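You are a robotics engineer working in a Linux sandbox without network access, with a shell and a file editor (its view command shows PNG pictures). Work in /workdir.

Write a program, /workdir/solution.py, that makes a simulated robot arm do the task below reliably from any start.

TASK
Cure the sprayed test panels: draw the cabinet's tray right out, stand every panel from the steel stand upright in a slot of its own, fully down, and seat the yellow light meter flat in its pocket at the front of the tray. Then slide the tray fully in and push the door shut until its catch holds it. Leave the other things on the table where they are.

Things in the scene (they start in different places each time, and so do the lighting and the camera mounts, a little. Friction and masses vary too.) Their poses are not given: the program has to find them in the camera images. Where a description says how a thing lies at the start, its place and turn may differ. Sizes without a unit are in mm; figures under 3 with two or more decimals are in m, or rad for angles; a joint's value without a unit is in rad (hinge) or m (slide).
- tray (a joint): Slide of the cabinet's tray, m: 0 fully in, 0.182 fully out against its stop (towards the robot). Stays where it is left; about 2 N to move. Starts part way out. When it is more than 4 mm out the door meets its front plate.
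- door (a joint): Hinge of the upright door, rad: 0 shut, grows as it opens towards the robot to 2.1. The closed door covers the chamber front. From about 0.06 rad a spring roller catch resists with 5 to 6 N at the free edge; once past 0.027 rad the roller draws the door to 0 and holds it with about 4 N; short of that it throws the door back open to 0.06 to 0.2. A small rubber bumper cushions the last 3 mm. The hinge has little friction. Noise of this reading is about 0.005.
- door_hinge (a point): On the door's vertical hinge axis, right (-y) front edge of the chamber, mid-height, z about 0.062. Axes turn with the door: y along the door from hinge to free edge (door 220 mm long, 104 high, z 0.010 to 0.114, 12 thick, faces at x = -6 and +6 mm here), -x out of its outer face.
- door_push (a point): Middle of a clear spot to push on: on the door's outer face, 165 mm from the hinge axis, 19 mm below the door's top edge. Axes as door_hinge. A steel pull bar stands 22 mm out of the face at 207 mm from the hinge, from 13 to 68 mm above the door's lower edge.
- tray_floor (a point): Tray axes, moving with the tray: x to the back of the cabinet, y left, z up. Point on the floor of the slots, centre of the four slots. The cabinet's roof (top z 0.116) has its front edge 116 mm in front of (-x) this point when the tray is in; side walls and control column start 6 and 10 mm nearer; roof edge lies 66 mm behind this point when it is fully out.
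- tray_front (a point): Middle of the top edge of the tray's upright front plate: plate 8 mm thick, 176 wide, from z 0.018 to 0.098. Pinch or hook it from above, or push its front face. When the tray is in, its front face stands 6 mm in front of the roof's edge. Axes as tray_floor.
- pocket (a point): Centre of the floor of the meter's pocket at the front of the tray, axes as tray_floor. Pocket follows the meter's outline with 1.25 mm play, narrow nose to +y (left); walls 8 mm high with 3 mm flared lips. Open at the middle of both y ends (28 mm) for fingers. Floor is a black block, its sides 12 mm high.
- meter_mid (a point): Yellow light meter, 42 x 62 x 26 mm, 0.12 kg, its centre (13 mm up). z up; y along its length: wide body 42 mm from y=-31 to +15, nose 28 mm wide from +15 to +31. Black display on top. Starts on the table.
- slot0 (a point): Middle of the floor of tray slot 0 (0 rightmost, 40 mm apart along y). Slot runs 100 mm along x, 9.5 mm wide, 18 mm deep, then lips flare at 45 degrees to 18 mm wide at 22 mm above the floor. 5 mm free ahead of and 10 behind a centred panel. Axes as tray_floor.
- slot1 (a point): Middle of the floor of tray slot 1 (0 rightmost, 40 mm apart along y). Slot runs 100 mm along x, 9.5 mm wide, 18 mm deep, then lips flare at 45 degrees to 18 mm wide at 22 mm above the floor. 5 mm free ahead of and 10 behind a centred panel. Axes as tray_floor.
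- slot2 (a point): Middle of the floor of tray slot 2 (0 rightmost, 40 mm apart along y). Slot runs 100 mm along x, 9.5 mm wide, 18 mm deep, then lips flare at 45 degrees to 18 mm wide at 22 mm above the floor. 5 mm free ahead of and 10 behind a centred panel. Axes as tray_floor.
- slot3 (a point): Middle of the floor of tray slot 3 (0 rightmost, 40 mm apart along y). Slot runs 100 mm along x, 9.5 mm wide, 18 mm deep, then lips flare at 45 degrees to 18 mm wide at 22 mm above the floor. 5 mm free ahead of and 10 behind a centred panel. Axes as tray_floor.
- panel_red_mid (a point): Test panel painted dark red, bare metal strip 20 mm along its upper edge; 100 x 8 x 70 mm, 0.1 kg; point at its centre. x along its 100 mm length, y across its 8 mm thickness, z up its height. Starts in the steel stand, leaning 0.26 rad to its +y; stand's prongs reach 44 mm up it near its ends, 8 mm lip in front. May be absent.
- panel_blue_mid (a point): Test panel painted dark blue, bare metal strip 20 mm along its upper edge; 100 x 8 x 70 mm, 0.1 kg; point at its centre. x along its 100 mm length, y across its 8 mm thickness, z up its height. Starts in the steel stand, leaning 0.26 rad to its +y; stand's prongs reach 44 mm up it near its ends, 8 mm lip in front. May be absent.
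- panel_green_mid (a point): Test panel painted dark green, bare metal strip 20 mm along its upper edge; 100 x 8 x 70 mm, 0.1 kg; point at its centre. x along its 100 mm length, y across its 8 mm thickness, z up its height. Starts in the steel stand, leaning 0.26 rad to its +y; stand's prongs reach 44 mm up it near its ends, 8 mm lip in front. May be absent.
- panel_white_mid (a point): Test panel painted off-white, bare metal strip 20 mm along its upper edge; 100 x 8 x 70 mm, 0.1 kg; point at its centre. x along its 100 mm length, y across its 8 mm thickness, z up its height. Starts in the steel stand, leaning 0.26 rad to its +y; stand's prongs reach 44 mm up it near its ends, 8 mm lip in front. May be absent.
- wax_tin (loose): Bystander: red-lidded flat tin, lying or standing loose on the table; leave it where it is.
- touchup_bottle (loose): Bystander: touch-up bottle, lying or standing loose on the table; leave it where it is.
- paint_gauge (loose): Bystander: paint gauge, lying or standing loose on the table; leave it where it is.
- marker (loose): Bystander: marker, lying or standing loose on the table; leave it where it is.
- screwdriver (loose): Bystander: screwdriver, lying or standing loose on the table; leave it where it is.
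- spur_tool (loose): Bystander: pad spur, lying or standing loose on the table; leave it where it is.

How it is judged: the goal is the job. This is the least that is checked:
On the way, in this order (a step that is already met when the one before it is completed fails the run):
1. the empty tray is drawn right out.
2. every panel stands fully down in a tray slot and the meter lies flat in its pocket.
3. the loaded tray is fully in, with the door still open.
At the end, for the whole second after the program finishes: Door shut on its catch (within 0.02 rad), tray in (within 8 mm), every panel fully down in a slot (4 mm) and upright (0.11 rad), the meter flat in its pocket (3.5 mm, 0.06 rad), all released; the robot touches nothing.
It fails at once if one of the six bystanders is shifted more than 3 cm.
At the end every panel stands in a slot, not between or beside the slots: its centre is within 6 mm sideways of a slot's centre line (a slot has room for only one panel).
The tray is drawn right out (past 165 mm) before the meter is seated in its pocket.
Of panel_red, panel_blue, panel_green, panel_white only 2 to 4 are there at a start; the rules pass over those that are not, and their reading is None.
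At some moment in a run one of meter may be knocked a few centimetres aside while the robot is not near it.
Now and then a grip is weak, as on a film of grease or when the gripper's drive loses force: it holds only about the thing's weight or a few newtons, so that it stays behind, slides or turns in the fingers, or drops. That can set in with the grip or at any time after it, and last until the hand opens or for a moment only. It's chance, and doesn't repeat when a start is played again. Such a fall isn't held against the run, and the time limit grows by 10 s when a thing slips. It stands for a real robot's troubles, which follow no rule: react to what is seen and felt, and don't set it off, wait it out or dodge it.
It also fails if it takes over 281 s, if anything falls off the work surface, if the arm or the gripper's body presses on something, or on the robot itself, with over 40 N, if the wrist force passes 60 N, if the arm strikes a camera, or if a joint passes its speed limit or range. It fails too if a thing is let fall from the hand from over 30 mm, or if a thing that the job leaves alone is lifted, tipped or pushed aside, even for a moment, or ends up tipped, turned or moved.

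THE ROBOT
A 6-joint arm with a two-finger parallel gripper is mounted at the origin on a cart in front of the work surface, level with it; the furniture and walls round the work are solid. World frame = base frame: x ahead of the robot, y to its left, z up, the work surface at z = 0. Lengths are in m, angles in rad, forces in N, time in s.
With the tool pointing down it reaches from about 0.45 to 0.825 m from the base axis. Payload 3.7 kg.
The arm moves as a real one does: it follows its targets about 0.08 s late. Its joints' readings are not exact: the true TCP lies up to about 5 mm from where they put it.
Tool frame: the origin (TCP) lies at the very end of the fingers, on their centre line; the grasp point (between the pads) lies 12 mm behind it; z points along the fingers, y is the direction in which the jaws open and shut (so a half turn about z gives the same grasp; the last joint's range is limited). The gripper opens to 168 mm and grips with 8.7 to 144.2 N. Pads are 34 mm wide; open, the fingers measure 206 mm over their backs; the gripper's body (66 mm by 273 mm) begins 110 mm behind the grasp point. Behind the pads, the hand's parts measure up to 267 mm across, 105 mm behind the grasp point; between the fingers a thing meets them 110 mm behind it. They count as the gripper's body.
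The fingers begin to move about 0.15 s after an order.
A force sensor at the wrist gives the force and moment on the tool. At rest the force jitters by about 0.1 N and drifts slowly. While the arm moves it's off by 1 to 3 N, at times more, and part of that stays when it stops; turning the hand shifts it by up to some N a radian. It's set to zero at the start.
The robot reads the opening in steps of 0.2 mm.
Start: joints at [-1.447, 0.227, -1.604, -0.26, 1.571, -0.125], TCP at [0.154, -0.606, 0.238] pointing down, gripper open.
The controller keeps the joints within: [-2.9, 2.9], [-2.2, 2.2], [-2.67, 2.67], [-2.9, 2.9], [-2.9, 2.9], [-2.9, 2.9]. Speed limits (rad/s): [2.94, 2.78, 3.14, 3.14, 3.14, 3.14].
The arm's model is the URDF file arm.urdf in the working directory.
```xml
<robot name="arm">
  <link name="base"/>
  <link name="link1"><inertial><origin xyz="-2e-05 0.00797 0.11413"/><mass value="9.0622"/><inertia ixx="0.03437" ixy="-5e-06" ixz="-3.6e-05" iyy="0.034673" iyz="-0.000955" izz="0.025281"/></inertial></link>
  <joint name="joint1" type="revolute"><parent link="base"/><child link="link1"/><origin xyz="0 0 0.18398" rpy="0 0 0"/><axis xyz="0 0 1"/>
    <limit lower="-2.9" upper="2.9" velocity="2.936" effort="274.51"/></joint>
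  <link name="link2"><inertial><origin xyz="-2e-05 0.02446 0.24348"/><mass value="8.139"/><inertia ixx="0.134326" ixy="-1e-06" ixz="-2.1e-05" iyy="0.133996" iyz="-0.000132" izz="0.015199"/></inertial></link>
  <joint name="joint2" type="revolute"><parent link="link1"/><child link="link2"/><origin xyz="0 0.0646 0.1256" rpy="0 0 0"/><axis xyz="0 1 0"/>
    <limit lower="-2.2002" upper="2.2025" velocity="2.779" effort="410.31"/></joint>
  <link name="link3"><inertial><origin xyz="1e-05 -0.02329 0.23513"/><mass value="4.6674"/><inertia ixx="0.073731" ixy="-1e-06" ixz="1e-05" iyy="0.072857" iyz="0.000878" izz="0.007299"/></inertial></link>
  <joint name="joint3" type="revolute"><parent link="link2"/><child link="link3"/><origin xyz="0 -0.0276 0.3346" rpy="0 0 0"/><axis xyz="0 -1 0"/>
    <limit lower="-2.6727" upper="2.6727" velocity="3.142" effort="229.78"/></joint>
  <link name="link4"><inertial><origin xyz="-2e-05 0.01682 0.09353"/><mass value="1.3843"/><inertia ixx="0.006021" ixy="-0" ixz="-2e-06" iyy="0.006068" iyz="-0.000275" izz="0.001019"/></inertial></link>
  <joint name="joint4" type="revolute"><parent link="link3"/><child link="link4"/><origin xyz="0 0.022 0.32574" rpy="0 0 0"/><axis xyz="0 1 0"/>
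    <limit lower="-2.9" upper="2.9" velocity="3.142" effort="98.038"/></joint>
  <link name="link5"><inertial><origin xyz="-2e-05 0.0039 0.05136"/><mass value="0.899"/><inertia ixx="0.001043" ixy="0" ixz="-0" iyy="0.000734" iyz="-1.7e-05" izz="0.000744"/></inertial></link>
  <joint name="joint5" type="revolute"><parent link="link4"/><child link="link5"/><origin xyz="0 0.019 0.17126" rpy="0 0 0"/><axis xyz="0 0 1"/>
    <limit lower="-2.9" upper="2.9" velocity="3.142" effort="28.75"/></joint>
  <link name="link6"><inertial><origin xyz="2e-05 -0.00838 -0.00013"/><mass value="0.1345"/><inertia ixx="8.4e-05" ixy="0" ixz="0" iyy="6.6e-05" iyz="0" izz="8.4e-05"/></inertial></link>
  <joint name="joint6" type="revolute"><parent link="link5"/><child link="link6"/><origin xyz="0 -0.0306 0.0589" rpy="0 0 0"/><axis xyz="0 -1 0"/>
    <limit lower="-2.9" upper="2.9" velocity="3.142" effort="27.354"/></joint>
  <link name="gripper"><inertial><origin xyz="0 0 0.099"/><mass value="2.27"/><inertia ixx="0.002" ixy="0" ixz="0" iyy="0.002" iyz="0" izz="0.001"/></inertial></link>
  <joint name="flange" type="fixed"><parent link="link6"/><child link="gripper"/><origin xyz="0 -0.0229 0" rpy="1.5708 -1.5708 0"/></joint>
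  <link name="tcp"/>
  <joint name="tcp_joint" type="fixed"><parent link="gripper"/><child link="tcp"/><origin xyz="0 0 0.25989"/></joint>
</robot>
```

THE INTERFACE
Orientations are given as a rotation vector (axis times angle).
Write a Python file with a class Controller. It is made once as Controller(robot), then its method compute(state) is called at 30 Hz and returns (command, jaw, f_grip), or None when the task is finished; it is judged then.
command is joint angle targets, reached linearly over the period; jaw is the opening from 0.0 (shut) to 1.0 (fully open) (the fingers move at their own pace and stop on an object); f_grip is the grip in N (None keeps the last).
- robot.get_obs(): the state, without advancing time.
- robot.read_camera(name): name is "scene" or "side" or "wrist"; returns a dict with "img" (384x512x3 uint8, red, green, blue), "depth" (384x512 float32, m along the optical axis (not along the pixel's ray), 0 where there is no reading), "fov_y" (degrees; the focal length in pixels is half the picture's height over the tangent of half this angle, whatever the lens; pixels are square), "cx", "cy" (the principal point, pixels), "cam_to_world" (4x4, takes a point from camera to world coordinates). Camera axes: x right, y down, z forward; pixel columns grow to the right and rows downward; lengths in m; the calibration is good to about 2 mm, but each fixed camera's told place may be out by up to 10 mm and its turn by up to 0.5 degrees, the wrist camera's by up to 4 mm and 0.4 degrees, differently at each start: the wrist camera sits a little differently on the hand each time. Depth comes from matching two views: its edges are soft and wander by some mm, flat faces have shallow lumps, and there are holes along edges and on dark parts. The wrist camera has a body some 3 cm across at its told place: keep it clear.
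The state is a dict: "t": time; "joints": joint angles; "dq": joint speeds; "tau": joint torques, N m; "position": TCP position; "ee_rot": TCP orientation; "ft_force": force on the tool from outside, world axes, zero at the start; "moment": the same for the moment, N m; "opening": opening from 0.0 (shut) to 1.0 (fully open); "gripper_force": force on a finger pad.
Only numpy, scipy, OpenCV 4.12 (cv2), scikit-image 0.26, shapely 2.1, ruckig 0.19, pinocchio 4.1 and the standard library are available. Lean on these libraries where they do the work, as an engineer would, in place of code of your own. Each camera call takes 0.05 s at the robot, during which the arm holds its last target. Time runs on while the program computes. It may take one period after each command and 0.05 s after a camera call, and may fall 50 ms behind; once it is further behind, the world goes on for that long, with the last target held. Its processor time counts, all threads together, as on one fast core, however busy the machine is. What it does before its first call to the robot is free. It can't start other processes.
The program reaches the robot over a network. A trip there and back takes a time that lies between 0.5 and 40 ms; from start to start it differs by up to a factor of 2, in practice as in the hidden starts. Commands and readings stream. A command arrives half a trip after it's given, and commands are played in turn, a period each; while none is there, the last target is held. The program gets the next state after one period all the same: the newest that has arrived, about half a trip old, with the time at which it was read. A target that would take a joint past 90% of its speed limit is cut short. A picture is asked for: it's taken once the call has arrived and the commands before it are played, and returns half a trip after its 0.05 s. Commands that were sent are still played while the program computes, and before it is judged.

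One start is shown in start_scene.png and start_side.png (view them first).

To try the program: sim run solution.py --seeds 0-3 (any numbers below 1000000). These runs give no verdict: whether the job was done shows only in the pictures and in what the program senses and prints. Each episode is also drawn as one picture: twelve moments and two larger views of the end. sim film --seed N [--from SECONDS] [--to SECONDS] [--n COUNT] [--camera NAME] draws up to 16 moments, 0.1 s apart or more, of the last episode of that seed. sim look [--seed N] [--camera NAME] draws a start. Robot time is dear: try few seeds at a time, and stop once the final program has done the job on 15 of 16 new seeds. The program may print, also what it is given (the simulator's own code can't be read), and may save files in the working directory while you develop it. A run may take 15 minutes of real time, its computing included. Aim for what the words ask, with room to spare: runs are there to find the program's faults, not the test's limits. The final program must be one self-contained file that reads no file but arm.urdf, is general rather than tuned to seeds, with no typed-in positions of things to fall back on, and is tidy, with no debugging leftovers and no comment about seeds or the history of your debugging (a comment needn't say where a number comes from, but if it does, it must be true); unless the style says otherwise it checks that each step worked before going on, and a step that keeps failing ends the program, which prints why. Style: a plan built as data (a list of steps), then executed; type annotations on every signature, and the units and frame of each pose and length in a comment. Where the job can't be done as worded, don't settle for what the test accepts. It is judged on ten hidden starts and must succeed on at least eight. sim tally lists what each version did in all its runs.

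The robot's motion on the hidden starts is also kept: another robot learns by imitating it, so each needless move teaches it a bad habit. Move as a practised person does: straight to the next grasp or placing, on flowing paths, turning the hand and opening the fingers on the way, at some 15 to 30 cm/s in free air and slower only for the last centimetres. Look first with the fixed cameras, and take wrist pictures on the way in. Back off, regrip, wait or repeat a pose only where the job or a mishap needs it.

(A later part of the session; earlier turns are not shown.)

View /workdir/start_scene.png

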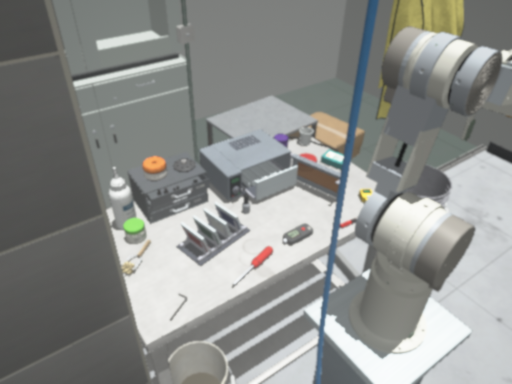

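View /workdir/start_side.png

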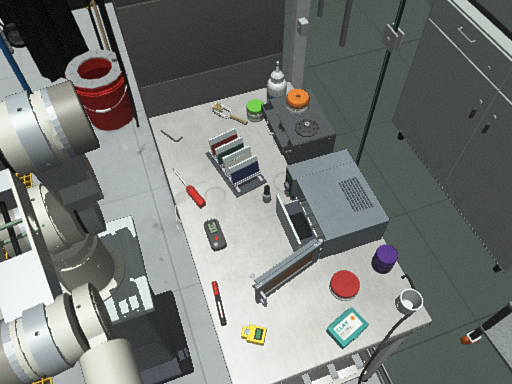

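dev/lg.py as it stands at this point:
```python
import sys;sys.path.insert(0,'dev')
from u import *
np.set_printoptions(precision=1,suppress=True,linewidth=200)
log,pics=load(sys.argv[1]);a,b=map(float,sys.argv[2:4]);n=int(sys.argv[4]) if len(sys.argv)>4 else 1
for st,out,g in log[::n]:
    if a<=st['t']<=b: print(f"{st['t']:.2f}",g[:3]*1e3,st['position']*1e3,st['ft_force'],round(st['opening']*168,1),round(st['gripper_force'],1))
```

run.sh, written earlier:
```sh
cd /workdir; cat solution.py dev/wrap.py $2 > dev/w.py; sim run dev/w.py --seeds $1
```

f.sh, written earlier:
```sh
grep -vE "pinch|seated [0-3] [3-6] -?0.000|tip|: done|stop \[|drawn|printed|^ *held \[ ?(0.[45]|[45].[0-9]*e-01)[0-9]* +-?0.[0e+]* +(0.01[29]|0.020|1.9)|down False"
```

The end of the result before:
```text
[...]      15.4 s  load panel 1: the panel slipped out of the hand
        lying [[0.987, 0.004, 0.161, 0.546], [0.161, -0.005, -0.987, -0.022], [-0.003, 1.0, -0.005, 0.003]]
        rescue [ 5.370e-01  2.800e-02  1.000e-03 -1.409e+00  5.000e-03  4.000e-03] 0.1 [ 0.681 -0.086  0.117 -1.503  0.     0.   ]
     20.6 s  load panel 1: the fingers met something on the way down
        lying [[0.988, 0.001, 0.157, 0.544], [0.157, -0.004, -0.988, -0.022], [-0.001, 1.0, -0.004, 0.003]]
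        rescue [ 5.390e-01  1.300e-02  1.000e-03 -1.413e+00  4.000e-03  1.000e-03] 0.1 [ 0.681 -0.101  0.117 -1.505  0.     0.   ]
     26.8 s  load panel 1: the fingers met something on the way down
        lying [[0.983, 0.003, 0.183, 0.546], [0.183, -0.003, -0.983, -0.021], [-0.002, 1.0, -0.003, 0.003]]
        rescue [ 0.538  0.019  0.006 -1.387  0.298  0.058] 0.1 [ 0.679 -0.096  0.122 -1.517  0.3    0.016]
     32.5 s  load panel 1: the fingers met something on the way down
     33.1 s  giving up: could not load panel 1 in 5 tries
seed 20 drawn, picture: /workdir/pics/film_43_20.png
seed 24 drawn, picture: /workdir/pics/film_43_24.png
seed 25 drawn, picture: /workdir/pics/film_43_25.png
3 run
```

```bash
cd /workdir && wc -l solution.py && sed -n 1,620p solution.py
```

```bash
cd /workdir && sed -n 620,1300p solution.py | head -c 29000
```

```bash
cd /workdir && cat dev/run.sh dev/wrap.py dev/i2.py dev/ed.py dev/f.sh dev/lg.py; python dev/lg.py 27232 19 20.7
```

```text
1307 solution.py
"""Load a curing cabinet: draw its tray, fill it with panels and a light meter, and close it.

Conventions
-----------
Lengths are in m, angles in rad, forces in N and times in s.  A `Frame` is a 4x4 pose, in the
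robot's base frame unless a comment names another.  The frames used are:

hand     origin at the TCP, z up the fingers, y along the jaws, x towards the wrist camera.
cabinet  origin on the table under the centre of the slots when the tray is right out,
         x to the back of the cabinet, y left, z up.
tray     as the cabinet frame, but sliding with the tray.
door     origin on the table under the hinge, y to the free edge, -x out of the outer face.
panel    origin in the middle of its upper edge, x along it, y across it, z up its height.
meter    origin in the middle of its top face, y towards its nose, z up.
"""
from __future__ import annotations

from collections import deque
from contextlib import suppress
from dataclasses import dataclass
from functools import cached_property
from itertools import chain, product
from typing import Any, Callable, Generator, Iterator, Sequence

import cv2
import numpy as np
import pinocchio as pin
import shapely
from scipy import ndimage
from scipy.optimize import least_squares
from scipy.spatial.transform import Rotation

Array = np.ndarray
Frame = np.ndarray
Box = tuple[Sequence[float], Sequence[float]]  # lowest and highest corner
Motion = Iterator[None]  # yields once per control period

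cv2.setNumThreads(1)

# Robot.  Lengths in m, in the hand frame.
PERIOD = 1 / 30  # s
JAW_SPAN = 0.168
FINGER_THICKNESS = 0.019
FINGER_HALF_WIDTH = 0.017
PAD_SIDE_X = 0.0164  # where the depth picture shows the pads' side
PAD_TOP_Z = 0.065
PAD_THICKNESS = 0.0089
ARM_SIDE_OFFSET = 0.078  # of the TCP from the plane the arm swings in
WRIST_RANGE = 2.87  # rad, usable turn of the last joint either way
HAND_BOXES = (((-0.033, -0.1365, 0.122), (0.033, 0.1365, 0.260)),  # gripper's body
              ((-0.028, -0.105, 0.117), (0.028, 0.105, 0.122)),  # fingers' carriages
              ((0.075, -0.010, 0.200), (0.115, 0.032, 0.240)))  # camera
REACH = 0.83  # from the base axis
HAND_TO_TOOL = np.diag([1.0, -1.0, -1.0, 1.0])

# Cabinet.  Lengths in m, in the cabinet frame (tray parts: in the tray frame).
ROOF_Z = 0.116
ROOF_EDGE_X = 0.066
TRAY_TRAVEL = 0.182
PLATE_X = -0.118  # middle of the front plate's thickness
PLATE_Z = 0.098
PLATE_THICKNESS = 0.008
SLOT_Y = (-0.06, -0.02, 0.02, 0.06)
SLOT_FLOOR_Z = 0.022
RIB_Z = 0.041
LIP_Z = 0.044
POCKET_X = -0.0804  # where the wrist camera shows the middle of a centred meter
POCKET_FLOOR_Z = 0.034
POCKET_LIP_Z = 0.046
HINGE_XY = (0.050, -0.104)

# Door.  Lengths in m, in the door frame.
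DOOR_Z = 0.114
DOOR_HALF_THICKNESS = 0.006
DOOR_BOXES = ((-0.006, 0.0, 0.016, 0.220), (-0.028, 0.200, 0.040, 0.214))  # leaf; bar and striker
DOOR_PUSH_Y = 0.165
DOOR_PUSH_Z = 0.088  # height of the TCP

# Things to load.  Lengths in m, each in its own frame.
PANEL_LENGTH, PANEL_THICKNESS, PANEL_HEIGHT = 0.100, 0.008, 0.070
STRIP_HEIGHT = 0.020
PANEL_GRIP_DEPTH = 0.019  # keeps the pads on the bare strip
ROLL_LEAN = 0.65  # rad that the hand leans to take a lying panel which it will stand up
STAND_LEAN = 0.26  # rad
STAND_TOP_Z = 0.091  # above the table, of a panel's upper edge in the stand
METER_WIDTH, METER_LENGTH, METER_HEIGHT = 0.042, 0.062, 0.026
METER_RELIEF = 0.0007  # how much its display and dome raise the top it shows
METER_GRIP_DEPTH = 0.012  # keeps the fingertips above the pocket's lips

# Speeds in m/s, turning in rad/s, grips in N.
FAST, BRISK, GENTLE, SLOW, CREEP = 0.28, 0.16, 0.10, 0.04, 0.008
TURN_RATE = 1.7
LIGHT_GRIP, EASY_GRIP, FIRM_GRIP = 10.0, 16.0, 30.0


class Mishap(Exception):
    """A step did not have the effect it should have had."""


# ---------------------------------------------------------------------------------- geometry

def at(x: float = 0.0, y: float = 0.0, z: float = 0.0, yaw: float = 0.0) -> Frame:
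    """Frame shifted by (x, y, z) m and turned by `yaw` rad about z."""
    cos, sin = np.cos(yaw), np.sin(yaw)
    return np.array([[cos, -sin, 0, x], [sin, cos, 0, y], [0, 0, 1, z], [0, 0, 0, 1.0]])


def turned(rotvec: Sequence[float]) -> Frame:
    """Frame turned about its origin by a rotation vector (rad)."""
    frame = np.eye(4)
    frame[:3, :3] = Rotation.from_rotvec(rotvec).as_matrix()
    return frame


def at_height(frame: Frame, z: float) -> Frame:
    """The same frame moved vertically to the height `z` m."""
    return at(z=z - frame[2, 3]) @ frame


def relative(base: Frame, frame: Frame) -> Frame:
    """`frame` expressed in `base`."""
    return np.linalg.inv(base) @ frame


def local(frame: Frame, points: Array) -> Array:
    """`points` (m) expressed in `frame`."""
    return (points - frame[:3, 3].astype(points.dtype)) @ frame[:3, :3].astype(points.dtype)


def wrap(angle: float) -> float:
    """The same angle within +-pi rad."""
    return (angle + np.pi) % (2 * np.pi) - np.pi


def yaw_of(frame: Frame) -> float:
    """Heading of a frame's x axis, rad."""
    return float(np.arctan2(frame[1, 0], frame[0, 0]))


def neutral_yaw(frame: Frame) -> float:
    """Heading (rad) the hand has at this place when the last joint is at zero."""
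    x, y = frame[:2, 3]
    return float(np.arctan2(y, x) - np.arcsin(ARM_SIDE_OFFSET / np.hypot(x, y)))


def wrist_turn(frame: Frame) -> float:
    """How far (rad) the last joint has to turn for the hand to take this frame's heading."""
    return wrap(yaw_of(frame) - neutral_yaw(frame))


def within_wrist_range(hand: Frame) -> Frame:
    """The pose, turned back if need be to a heading that the last joint can reach."""
    turn = wrist_turn(hand)
    return hand @ at(yaw=np.clip(turn, -WRIST_RANGE, WRIST_RANGE) - turn)


def unit(vector: Array) -> Array:
    return vector / np.linalg.norm(vector)


def to_vector(hand: Frame) -> Array:
    """Hand pose as (x, y, z m; yaw, tilt about base x, tilt about base y rad)."""
    axis = np.cross([0.0, 0.0, 1.0], hand[:3, 2])
    tilt = axis / np.sinc(np.arccos(np.clip(hand[2, 2], -1, 1)) / np.pi)
    neutral = neutral_yaw(hand)
    yaw = neutral + wrap(yaw_of(turned(-tilt) @ hand) - neutral)
    return np.r_[hand[:3, 3], yaw, tilt[:2]]


def to_frame(vector: Array) -> Frame:
    """Inverse of `to_vector`."""
    return at(*vector[:3]) @ turned([*vector[4:], 0.0]) @ at(yaw=vector[3])


def dominant(values: Array, width: float) -> float:
    """Centre of the cluster of `values` round their median; `width` is its half width."""
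    if len(values) < 10:
        raise Mishap("a surface that should be in view is not")
    centre = np.sort(values)[len(values) // 2]
    for _ in range(5):
        centre = values[np.abs(values - centre) < width].mean()
    return float(centre)


def robust_fit(inputs: Array, heights: Array, tolerance: float) -> Array:
    """Offset (m) and slopes of `heights` over `inputs`, ignoring points `tolerance` m off."""
    design = np.c_[np.ones(len(inputs)), inputs]
    keep = np.ones(len(heights), bool)
    for factor in (4, 2, 1, 1):
        if keep.sum() < 10:
            raise Mishap("a surface that should be in view is not")
        fit = np.linalg.lstsq(design[keep], heights[keep], rcond=None)[0]
        keep = np.abs(design @ fit - heights) < factor * tolerance
    return fit


# ----------------------------------------------------------------------------------- pictures

@dataclass
class View:
    """One picture as a coloured point cloud in the base frame, levelled on the table."""
    points: Array  # (rows, columns, 3), m
    usable: Array  # (rows, columns): has a depth and does not show the hand
    image: Array  # (rows, columns, 3), RGB
    eye: Array  # camera position, m
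    floor: float  # height of the table, m
    hand: Frame | None = None  # where the hand was, for a wrist picture

    @cached_property
    def scattered(self) -> Array:
        """The usable points as a list, m."""
        return self.points.reshape(-1, 3).compress(self.usable.ravel(), axis=0)

    @cached_property
    def heights(self) -> Array:
        """Picture of heights above the table, m, with gaps filled from their nearest neighbours."""
        nearest = ndimage.distance_transform_edt(~self.usable, return_distances=False,
                                                 return_indices=True)
        return (self.points[..., 2][tuple(nearest)] - self.floor).astype(np.float32)

    def near(self, centre: Array, radius: float) -> Array:
        """Mask of the usable pixels within `radius` m of `centre` (x, y m)."""
        x, y = self.points[..., 0] - centre[0], self.points[..., 1] - centre[1]
        return self.usable & (x ** 2 + y ** 2 < radius ** 2)

    def cloud(self, frame: Frame) -> Array:
        """The usable points, m in `frame`."""
        return local(frame, self.scattered)

    def crossings(self, frame: Frame, band: float, low: Sequence[float],
                  high: Sequence[float]) -> tuple[Array, Array]:
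        """Where rays end within `band` m of the frame's z = 0 plane (+1) or pass through (-1).

        The places are (x, y) m in `frame`, between the corners `low` and `high`.
        """
        x, y, z = self.cloud(frame).T
        eye = local(frame, self.eye).astype(np.float32)
        reach = np.where(z > -band, 1, eye[2] / (eye[2] - np.minimum(z, 0)))
        x, y = eye[0] + (x - eye[0]) * reach, eye[1] + (y - eye[1]) * reach
        keep = (z < band) & (x > low[0]) & (x < high[0]) & (y > low[1]) & (y < high[1])
        return np.c_[x[keep], y[keep]], np.where(z[keep] > -band, 1.0, -1.0)

    def hsv(self) -> Array:
        return cv2.cvtColor(self.image, cv2.COLOR_RGB2HSV)


def unproject(picture: dict[str, Any]) -> Array:
    """The picture's points, m in the camera frame."""
    depth = picture["depth"]
    rows, columns = depth.shape
    focal = rows / 2 / np.tan(np.radians(picture["fov_y"]) / 2)
    across = ((np.arange(columns) - picture["cx"]) / focal).astype(np.float32)
    down = ((np.arange(rows) - picture["cy"]) / focal).astype(np.float32)
    return np.dstack([depth * across, depth * down[:, None], depth])


def levelled(points: Array, usable: Array, camera: Frame, pivot: Array,
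             slack: float) -> tuple[Frame, float]:
    """Camera pose turned about `pivot` (m) so that the table is level, and the table's height.

    `points` are in the camera frame; `slack` (m) is how far from z = 0 the table may appear.
    """
    world = local(np.linalg.inv(camera), points[::4, ::4][usable[::4, ::4]])
    table = world[np.abs(world[:, 2]) < slack]
    floor, slope_x, slope_y = robust_fit(table[:, :2] - pivot[:2], table[:, 2], slack / 6)
    return at(*pivot) @ turned([-slope_y, slope_x, 0]) @ at(*-pivot) @ camera, float(floor)


def fixed_view(picture: dict[str, Any]) -> View:
    """View from a fixed camera, with the table brought to z = 0."""
    points, usable, camera = unproject(picture), picture["depth"] > 0, picture["cam_to_world"]
    aim = camera[:3, 3] - camera[:3, 2] * camera[2, 3] / camera[2, 2]
    camera, floor = levelled(points, usable, camera, aim, 0.025)
    camera = at(z=-floor) @ camera
    return View(local(np.linalg.inv(camera), points), usable, picture["img"], camera[:3, 3], 0.0)


class WristCamera:
    """The wrist camera, with its place on the hand and its depth scale taken from the fingers."""

    def __init__(self, picture: dict[str, Any], hand: Frame, opening: float) -> None:
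        """`opening` is the gap between the pads, m; they must hold nothing."""
        told = self.told = relative(hand, picture["cam_to_world"])  # hand frame
        x, y, z = local(np.linalg.inv(told), unproject(picture)[picture["depth"] > 0]).T
        half_span = opening / 2 + PAD_THICKNESS
        marks = []  # per finger: pad's side, finger's inner face, pad's top; m in the hand frame
        for side in (-1, 1):
            inner = dominant(y[(abs(z - 0.088) < 0.012) & (x < 0.010)
                               & (abs(side * y - half_span) < 0.007)], 0.002)
            top = dominant(z[(abs(z - PAD_TOP_Z) < 0.007) & (abs(x) < 0.010)
                             & (abs(y - inner + side * 0.003) < 0.0015)], 0.002)
            edge = dominant(x[(abs(z - 0.04) < 0.02) & (abs(x - PAD_SIDE_X) < 0.008)
                              & (abs(y - inner) < 0.005)], 0.002)
            marks.append((edge, inner, top))
        self.scale = 2 * half_span / (marks[1][1] - marks[0][1])
        seen = told[:3, 3] + self.scale * (np.mean(marks, axis=0) - told[:3, 3])
        self.mount = at(*(np.array([PAD_SIDE_X, 0.0, PAD_TOP_Z]) - seen)) @ told  # hand frame

    def view(self, picture: dict[str, Any], opening: float) -> View:
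        """View with the hand masked out; `opening` is the gap between the pads, m."""
        hand = picture["cam_to_world"] @ np.linalg.inv(self.told)
        points, usable = unproject(picture) * np.float32(self.scale), picture["depth"] > 0
        x, y, z = np.moveaxis(local(np.linalg.inv(self.mount), points), -1, 0)
        fingers = ((z > -0.003) & (abs(x) < FINGER_HALF_WIDTH + 0.002)
                   & (abs(abs(y) - opening / 2 - 0.011) < 0.010))
        own = usable & (fingers | ((z > PAD_TOP_Z - 0.005) & (x < 0.04)))
        usable &= cv2.dilate(own.astype(np.uint8), np.ones((5, 5), np.uint8)) == 0
        camera, floor = levelled(points, usable, hand @ self.mount,
                                 (hand @ at(z=PAD_TOP_Z))[:3, 3], 0.012)
        return View(local(np.linalg.inv(camera), points), usable, picture["img"], camera[:3, 3],
                    floor, hand)


class Outline:
    """The flat top of a known part, to be matched with a view.  Its frame's z = 0 is the top."""

    CELL = 0.0005  # m
    MARGIN = 0.02  # m

    def __init__(self, *boxes: tuple[float, float, float, float], band: float = 0.004) -> None:
        """`boxes` are (min x, min y, max x, max y) m; points within `band` m lie on the top."""
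        shape = shapely.union_all([shapely.box(*box) for box in boxes])
        self.band = band
        self.low = np.array(shape.bounds[:2]) - self.MARGIN
        self.high = np.array(shape.bounds[2:]) + self.MARGIN
        grid = np.meshgrid(*(np.arange(low + self.CELL / 2, high, self.CELL)
                             for low, high in zip(self.low, self.high)), indexing="ij")
        inside = shapely.contains_xy(shape, *grid)
        self.field = self.CELL * np.where(inside, ndimage.distance_transform_edt(inside) - 0.5,
                                          0.5 - ndimage.distance_transform_edt(~inside))

    def inset(self, xy: Array, pose: Sequence[float] = (0.0, 0.0, 0.0)) -> Array:
        """How far (m) points lie inside the outline when it is placed at (x m, y m, yaw rad)."""
        cells = ((xy - pose[:2]) @ at(yaw=pose[2])[:2, :2] - self.low) / self.CELL - 0.5
        return ndimage.map_coordinates(self.field, cells.T, order=1, mode="nearest")

    def refine(self, view: View, guess: Frame, doubt: float, what: str,
               free: Sequence[int] = (0, 1, 2)) -> Frame:
< truncated lines 340-341 >
...guess, self.band, self.low, self.high)
        axes = np.eye(3)[list(free)]
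        values = np.zeros(len(axes))
        for softness in (doubt, 0.0015):
            edge = np.flatnonzero(abs(self.inset(xy, values @ axes)) < 0.002 + 2 * softness)
            if (label[edge] > 0).sum() < 30:
                raise Mishap(f"cannot see {what}")
            edge = edge[::1 + len(edge) // 2000]
            fit = least_squares(
                lambda v: np.tanh(self.inset(xy[edge], v @ axes) / softness) - label[edge],
                values, x_scale=axes @ [1.0, 1.0, 10.0], ftol=1e-4, max_nfev=15)
            values = fit.x
        if np.mean(abs(fit.fun) < 1) < 0.75:
            raise Mishap(f"what is seen does not have the shape of {what}")
        x, y, yaw = values @ axes
        return guess @ at(x, y, 0.0, yaw)


# Outlines: boxes in m, in the cabinet, tray, door, panel and meter frames.
ROOF = Outline((0.067, -0.110, 0.258, 0.1645), (0.057, 0.109, 0.258, 0.1645), band=0.006)
PLATE = Outline((PLATE_X - PLATE_THICKNESS / 2, -0.088, PLATE_X + PLATE_THICKNESS / 2, 0.088))
RIBS = Outline(*((-0.05, max(y - 0.0145, -0.0725), 0.05, min(y + 0.0145, 0.0725))
                 for y in (-0.08, -0.04, 0.0, 0.04, 0.08)), band=0.005)
PANEL_FACE = Outline((-PANEL_LENGTH / 2, -PANEL_HEIGHT / 2, PANEL_LENGTH / 2, PANEL_HEIGHT / 2))
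PANEL = Outline((-PANEL_LENGTH / 2, -PANEL_THICKNESS / 2, PANEL_LENGTH / 2, PANEL_THICKNESS / 2))
METER = Outline((-0.021, -0.031, 0.021, 0.015), (-0.014, 0.015, 0.014, 0.031), band=0.005)


# --------------------------------------------------------------------------------- perception

def plan_view(xy: Array, cell: float, weights: Array | None = None) -> Array:
    """Sum of points (m) on a grid of `cell` m, whose corner is at (0, -1) m in the base frame."""
    count = round(1 / cell)
    cells = np.ravel_multi_index(((xy + [0, 1]) / cell).astype(int).T, (count, 2 * count), "clip")
    grid = np.bincount(cells, weights, 2 * count ** 2).reshape(count, 2 * count)
    return np.pad(grid[1:-1, 1:-1], 1).astype(np.float32)


def find_cabinet(view: View) -> Frame:
    """Rough cabinet frame, from its roof."""
    cell = 0.008  # m
    xy, label = view.crossings(at(z=ROOF_Z), 0.010, (0, -1), (1, 1))
    seen = np.sign(plan_view(xy, cell, label))
    middle = (ROOF.low + ROOF.high) / 2
    offsets = np.mgrid[-24:25, -24:25].reshape(2, -1).T * cell
    best_score, best = 0.0, None
    for yaw in np.arange(-0.6, 0.61, 0.05):
        inset = ROOF.inset(offsets @ at(yaw=yaw)[:2, :2] + middle).reshape(49, 49)
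        template = np.where(inset > -0.018, np.sign(inset), 0).astype(np.float32)
        scores = cv2.filter2D(seen, -1, template, borderType=cv2.BORDER_CONSTANT)
        i, j = np.unravel_index(scores.argmax(), scores.shape)
        if scores[i, j] > best_score:
            best_score = scores[i, j]
            best = at((i + 0.5) * cell, (j + 0.5) * cell - 1, 0.0, yaw) @ at(*-middle)
    if best_score * cell ** 2 < 0.03:
        raise Mishap("cannot find the cabinet")
    return best


def find_tray(view: View, cabinet: Frame) -> Frame:
    """Rough tray frame, from the upper part of its front plate."""
    x, y, z = view.cloud(at_height(cabinet, view.floor)).T
    plate = ((abs(y) < 0.05) & (abs(z - 0.085) < 0.018)
             & (x > PLATE_X - 0.02) & (x < ROOF_EDGE_X - 0.02))
    return cabinet @ at(dominant(x[plate], 0.008) - PLATE_X)


def find_stand(view: View, cabinet: Frame) -> Array:
    """Rough centre (x, y m) of the panels in the stand: the biggest group of bare strips."""
    cell = 0.005  # m
    points, saturation = view.points[view.usable], view.hsv()[view.usable][:, 1]
    tall = plan_view(points[abs(points[:, 2] - 0.2) < 0.095, :2], cell) > 0
    x, y, z = local(cabinet, points).T
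    in_cabinet = (x > PLATE_X - 0.02) & (abs(y) < 0.15)
    strip = ((abs(z - 0.07) < 0.02) & (saturation < 70) & ~in_cabinet
             & (np.hypot(*points[:, :2].T) < REACH))
    seen = plan_view(points[strip, :2], cell) > 0
    seen &= ndimage.distance_transform_edt(~tall) * cell > 0.04
    groups, count = ndimage.label(ndimage.binary_dilation(seen, iterations=1))
    sizes = ndimage.sum_labels(seen, groups, range(count + 1))
    if sizes.max() < 25:
        raise Mishap("cannot find the panels")
    biggest = np.argwhere(groups == sizes.argmax()).mean(axis=0)
    cells = np.argwhere(seen & (sizes[groups] > 0.25 * sizes.max()))
    cells = cells[np.linalg.norm(cells - biggest, axis=1) * cell < 0.18]
    return (np.percentile(cells, [3, 97], axis=0).mean(axis=0) + 0.5) * cell - [0, 1]


def find_meter(view: View) -> Frame:
    """Rough meter frame: the yellow patch, with its display at the tail and its dome ahead."""
    hue, saturation, value = np.moveaxis(view.hsv(), -1, 0)
    height = view.points[..., 2] - view.floor
    yellow = (abs(hue - 26.0) < 7) & (saturation > 130) & (value > 45)
    on_table = view.usable & (abs(height - 0.075) < 0.075)
    patches, count = ndimage.label(yellow, np.ones((3, 3)))
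    sizes = np.bincount(patches[yellow & on_table], minlength=count + 1)
    if sizes.max() < 40:
        raise Mishap("cannot find the meter")
    patch = patches == sizes.argmax()
    hull = cv2.fillConvexPoly(np.zeros(patch.shape, np.uint8),
                              cv2.convexHull(cv2.findNonZero(patch.astype(np.uint8))), 1)
    body = (cv2.erode(hull, None) > 0) & view.usable
    rays = view.points[body] - view.eye
    top = max(np.percentile(view.points[body][:, 2], 70), view.floor + METER_HEIGHT)
    xy = view.eye[:2] + rays[:, :2] * ((top - view.eye[2]) / rays[:, 2:])
    red, green, blue = view.image[body].astype(float).T
    display = np.clip(green - 0.95 * red, 0, None) * (blue < 0.85 * green)
    dome = np.clip(blue - 0.75 * green, 0, None) * (red > 0.85 * green) * blue ** 2
    if min(display.sum(), dome.sum()) <= 0:
        raise Mishap("the meter does not lie face up")
    tail, nose = np.average(xy, 0, display), np.average(xy, 0, dome)
    heading = np.arctan2(*(nose - tail)[::-1])
    return at(*(0.55 * tail + 0.45 * nose), top, heading - np.pi / 2)


def locate_cabinet(view: View, guess: Frame, doubt: float) -> Frame:
    """Cabinet frame from a wrist view; `guess` may be `doubt` m out."""
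    roof = ROOF.refine(view, at_height(guess, view.floor + ROOF_Z), doubt, "the cabinet's roof")
    return at_height(roof, view.floor)


def locate_plate(view: View, cabinet: Frame) -> Frame:
    """Tray frame from its front plate in a wrist view."""
    guess = at_height(find_tray(view, cabinet), view.floor + PLATE_Z)
    return at_height(PLATE.refine(view, guess, 0.003, "the tray's front", free=(0,)), view.floor)


def locate_slots(view: View, guess: Frame) -> Frame:
    """Tray frame, slid from `guess` to match the ribs between its slots in a wrist view."""
    ribs = RIBS.refine(view, at_height(guess, view.floor + RIB_Z), 0.003, "the slots", free=(0,))
    return at_height(ribs, view.floor)


def door_frame(cabinet: Frame, angle: float) -> Frame:
    """The door's frame when it is open by `angle` rad."""
    return cabinet @ at(*HINGE_XY, 0.0, angle)


def door_angle(view: View, cabinet: Frame) -> float:
    """How far the door is open (rad), from the upper edge of its outer face in a wrist view."""
    top = at_height(door_frame(cabinet, 0.0), view.floor + DOOR_Z)
    xy, label = view.crossings(top, 0.006, (-0.2, -0.2), (0.05, 0.2))
    radius = np.linalg.norm(xy, axis=1)
    along = (radius > 0.07) & (radius < 0.19)
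    angles = (np.arctan2(-xy[along, 0], xy[along, 1])
              - np.arcsin(DOOR_HALF_THICKNESS / radius[along]))
    edges, span = np.arange(-0.15, 2.25, 0.004), 15
    votes = np.histogram(angles, edges, weights=label[along])[0]
    votes /= np.histogram(angles, edges)[0] + 1
    steps = np.correlate(votes, np.repeat([1.0, -1.0], span)) / (2 * span)
    if steps.max() < 0.5:
        raise Mishap("cannot see the door")
    return float(edges[steps.argmax() + span])


def locate_meter(view: View) -> Frame:
    """Meter frame from a wrist view; it may be propped up on something."""
    guess = find_meter(view)
    x, y, z = view.cloud(guess).T
    face = (abs(x) < 0.011) & (abs(y) < 0.024) & (abs(z) < 0.02)
    offset, slope_x, slope_y = robust_fit(np.c_[x, y][face], z[face], 0.0015)
    guess = guess @ at(z=offset - METER_RELIEF)
    if np.hypot(slope_x, slope_y) > 0.07:
        guess = guess @ turned([np.arctan(slope_y), -np.arctan(slope_x), 0])
    return METER.refine(view, guess, 0.005, "the meter")


def panel_support(points: Array, eye: Array, panel: Frame) -> tuple[int, int]:
    """How many `points` (m) seen from `eye` lie on a panel's upper part, and how many behind."""
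    points, eye = local(panel, points), local(panel, eye)
    x, y, z = points.T
    on_face = (abs(x) < 0.04) & (abs(abs(y) - 0.004) < 0.0015) & (abs(z + 0.025) < 0.02)
    beyond = points[y * np.sign(eye[1]) < -0.007]
    x, _, z = (eye + (beyond - eye) * (eye[1] / (eye[1] - beyond[:, 1:2]))).T
    return int(on_face.sum()), int(((abs(x) < 0.04) & (abs(z + 0.025) < 0.02)).sum())


def find_edges(view: View, centre: Array, lowest: float, highest: float,
               shortest: float) -> list[Frame]:
    """Upper edges of standing panels near `centre` (x, y m), as frames without the lean.

    The edges are sought between `lowest` and `highest` m above the table; at least `shortest` m
    of each must be in view.
    """
    height = np.where(view.usable, view.points[..., 2] - view.floor, 0).astype(np.float32)
    height = cv2.medianBlur(height, 3)
    crest = height > cv2.dilate(height, np.ones((9, 9))) - 0.005
    narrow = cv2.morphologyEx(height, cv2.MORPH_TOPHAT, np.ones((19, 19))) > 0.006
    ridge = view.near(centre, 0.21) & crest & narrow & (height > lowest) & (height < highest)
    ridges, count = ndimage.label(ndimage.binary_closing(ridge), np.ones((3, 3)))
    edges = []
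    for index in np.flatnonzero(np.bincount(ridges[ridge], minlength=count + 1)[1:] > 120) + 1:
        points = view.points[(ridges == index) & ridge].astype(float)
        middle = points.mean(axis=0)
        _, spread, axes = np.linalg.svd(points - middle, full_matrices=False)
        length, width, _ = spread * np.sqrt(12 / len(points))
        if not shortest < length < 0.115 or width > 0.016:
            continue
        along = axes[0] * np.sign(axes[0] @ middle)
        guess = (at(*middle, np.arctan2(along[1], along[0]))
                 @ turned([0, -np.arcsin(along[2]), 0]))
        hidden = np.sign(local(guess, view.eye)[0]) * min(length - PANEL_LENGTH, 0) / 2
        guess = guess @ at(hidden, 0.0, np.percentile(local(guess, points)[:, 2], 65))
        with suppress(Mishap):
            edges.append(PANEL.refine(view, guess, 0.004, "a panel"))
    return edges


def leaning(view: View, edges: Sequence[Frame], leans: Sequence[float]) -> list[Frame]:
    """Panel frames under those `edges` that fit the best of `leans` (rad, shared by them all)."""
    nearby = [view.points[view.near(edge[:2, 3], 0.11)][::2] for edge in edges]
    support = np.array([[panel_support(points, view.eye, edge @ turned([lean, 0, 0]))
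                         for edge, points in zip(edges, nearby)] for lean in leans], float)
    best = np.argmax((support.reshape(len(leans), -1, 2) @ [1, -1]).sum(axis=1))
    return [PANEL.refine(view, edge @ turned([leans[best], 0, 0]), 0.002, "a panel", free=(1,))
            for edge, (on_face, behind) in zip(edges, support[best]) if behind < 15 + 0.2 * on_face]


def find_lying(view: View, centre: Array) -> Frame | None:
    """Frame of a panel that lies near `centre` (x, y m), with y out of its upper face."""
    smooth = cv2.GaussianBlur(view.heights, (0, 0), 1.5)
    slopes = np.dstack(np.gradient(smooth))
    bend = np.linalg.norm(cv2.morphologyEx(slopes, cv2.MORPH_GRADIENT, np.ones((5, 5))), axis=-1)
    flat = (bend < 0.00055 + 0.25 * np.linalg.norm(slopes, axis=-1)) & (smooth > 0.004)
    patches, count = ndimage.label(ndimage.binary_opening(flat))
    patches *= view.near(centre, 0.22)
    for index in np.flatnonzero(np.bincount(patches.ravel(), minlength=count + 1)[1:] > 700) + 1:
        points = view.points[patches == index].astype(float)
        middle = points.mean(axis=0)
        normal = np.linalg.svd(points - middle, full_matrices=False)[2][2]
        tilt = Rotation.align_vectors([normal * np.sign(normal[2])], [[0, 0, 1]])[0]
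        plane = at(*middle) @ turned(tilt.as_rotvec())
        (x, y), sides, angle = cv2.minAreaRect(local(plane, points)[:, :2].astype(np.float32))
        if not (0.07 < max(sides) < PANEL_LENGTH + 0.004 and 0.04 < min(sides) < PANEL_HEIGHT
                and plane[2, 2] > 0.45):
            continue
        guess = plane @ at(x, y, 0.0, np.radians(angle + 90 * (sides[0] < sides[1])))
        with suppress(Mishap):
            face = PANEL_FACE.refine(view, guess, 0.005, "a panel")
            face = max((face, face @ at(yaw=np.pi)), key=lambda way: strip_contrast(view, way))
            return (face @ at(0.0, -PANEL_HEIGHT / 2, -PANEL_THICKNESS / 2)
                    @ turned([np.pi / 2, 0, 0]))
    return None


def strip_contrast(view: View, face: Frame) -> float:
    """Change of colour where the paint ends, if the bare strip is at this face's -y edge."""
    x, y, z = view.cloud(face).T
    colours = np.log(view.image[view.usable] + 4.0)
    y = y + PANEL_HEIGHT / 2 - STRIP_HEIGHT
    changes = []
    for place in np.linspace(-0.04, 0.04, 7):
        sides = [colours[(abs(x - place) < 0.006) & (abs(y - offset) < 0.002) & (abs(z) < 0.004)]
                 for offset in (-0.005, 0.005)]
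        if len(sides[0]) and len(sides[1]):
            change = sides[0].mean(axis=0) - sides[1].mean(axis=0)
            changes.append(0.2 * abs(change.mean()) + change.std())  # shadows change little hue
    return float(np.median(changes)) if changes else 0.0


def count_inside(points: Array, box: Box, margin: float) -> int:
    """How many `points` lie within `margin` m of `box`; all in one frame, m."""
    return int(np.all((points > np.subtract(box[0], margin)) & (points < np.add(box[1], margin)),
                      axis=1).sum())


def hand_fits(hand: Frame, obstacles: Array, margin: float) -> bool:
    """Whether the gripper's body and the camera stay `margin` m from `obstacles` (points, m)."""
    points = local(hand, obstacles)
    return sum(count_inside(points, box, margin) for box in HAND_BOXES) < 8


def fingertips(hand: Frame, jaw: float) -> Array:
    """The four outer corners (m) of the fingertips when the pads are `jaw` m apart."""
    signs = np.array([(-1, -1, 0), (-1, 1, 0), (1, 1, 0), (1, -1, 0)])
    return local(np.linalg.inv(hand), signs * [FINGER_HALF_WIDTH, jaw / 2 + FINGER_THICKNESS, 0])


def finger_clash(hand: Frame, jaw: float, obstacles: Array) -> int:
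    """How many `obstacles` (points, m) are in the way of the fingers, opened by `jaw` m."""
    points = local(hand, obstacles)
```

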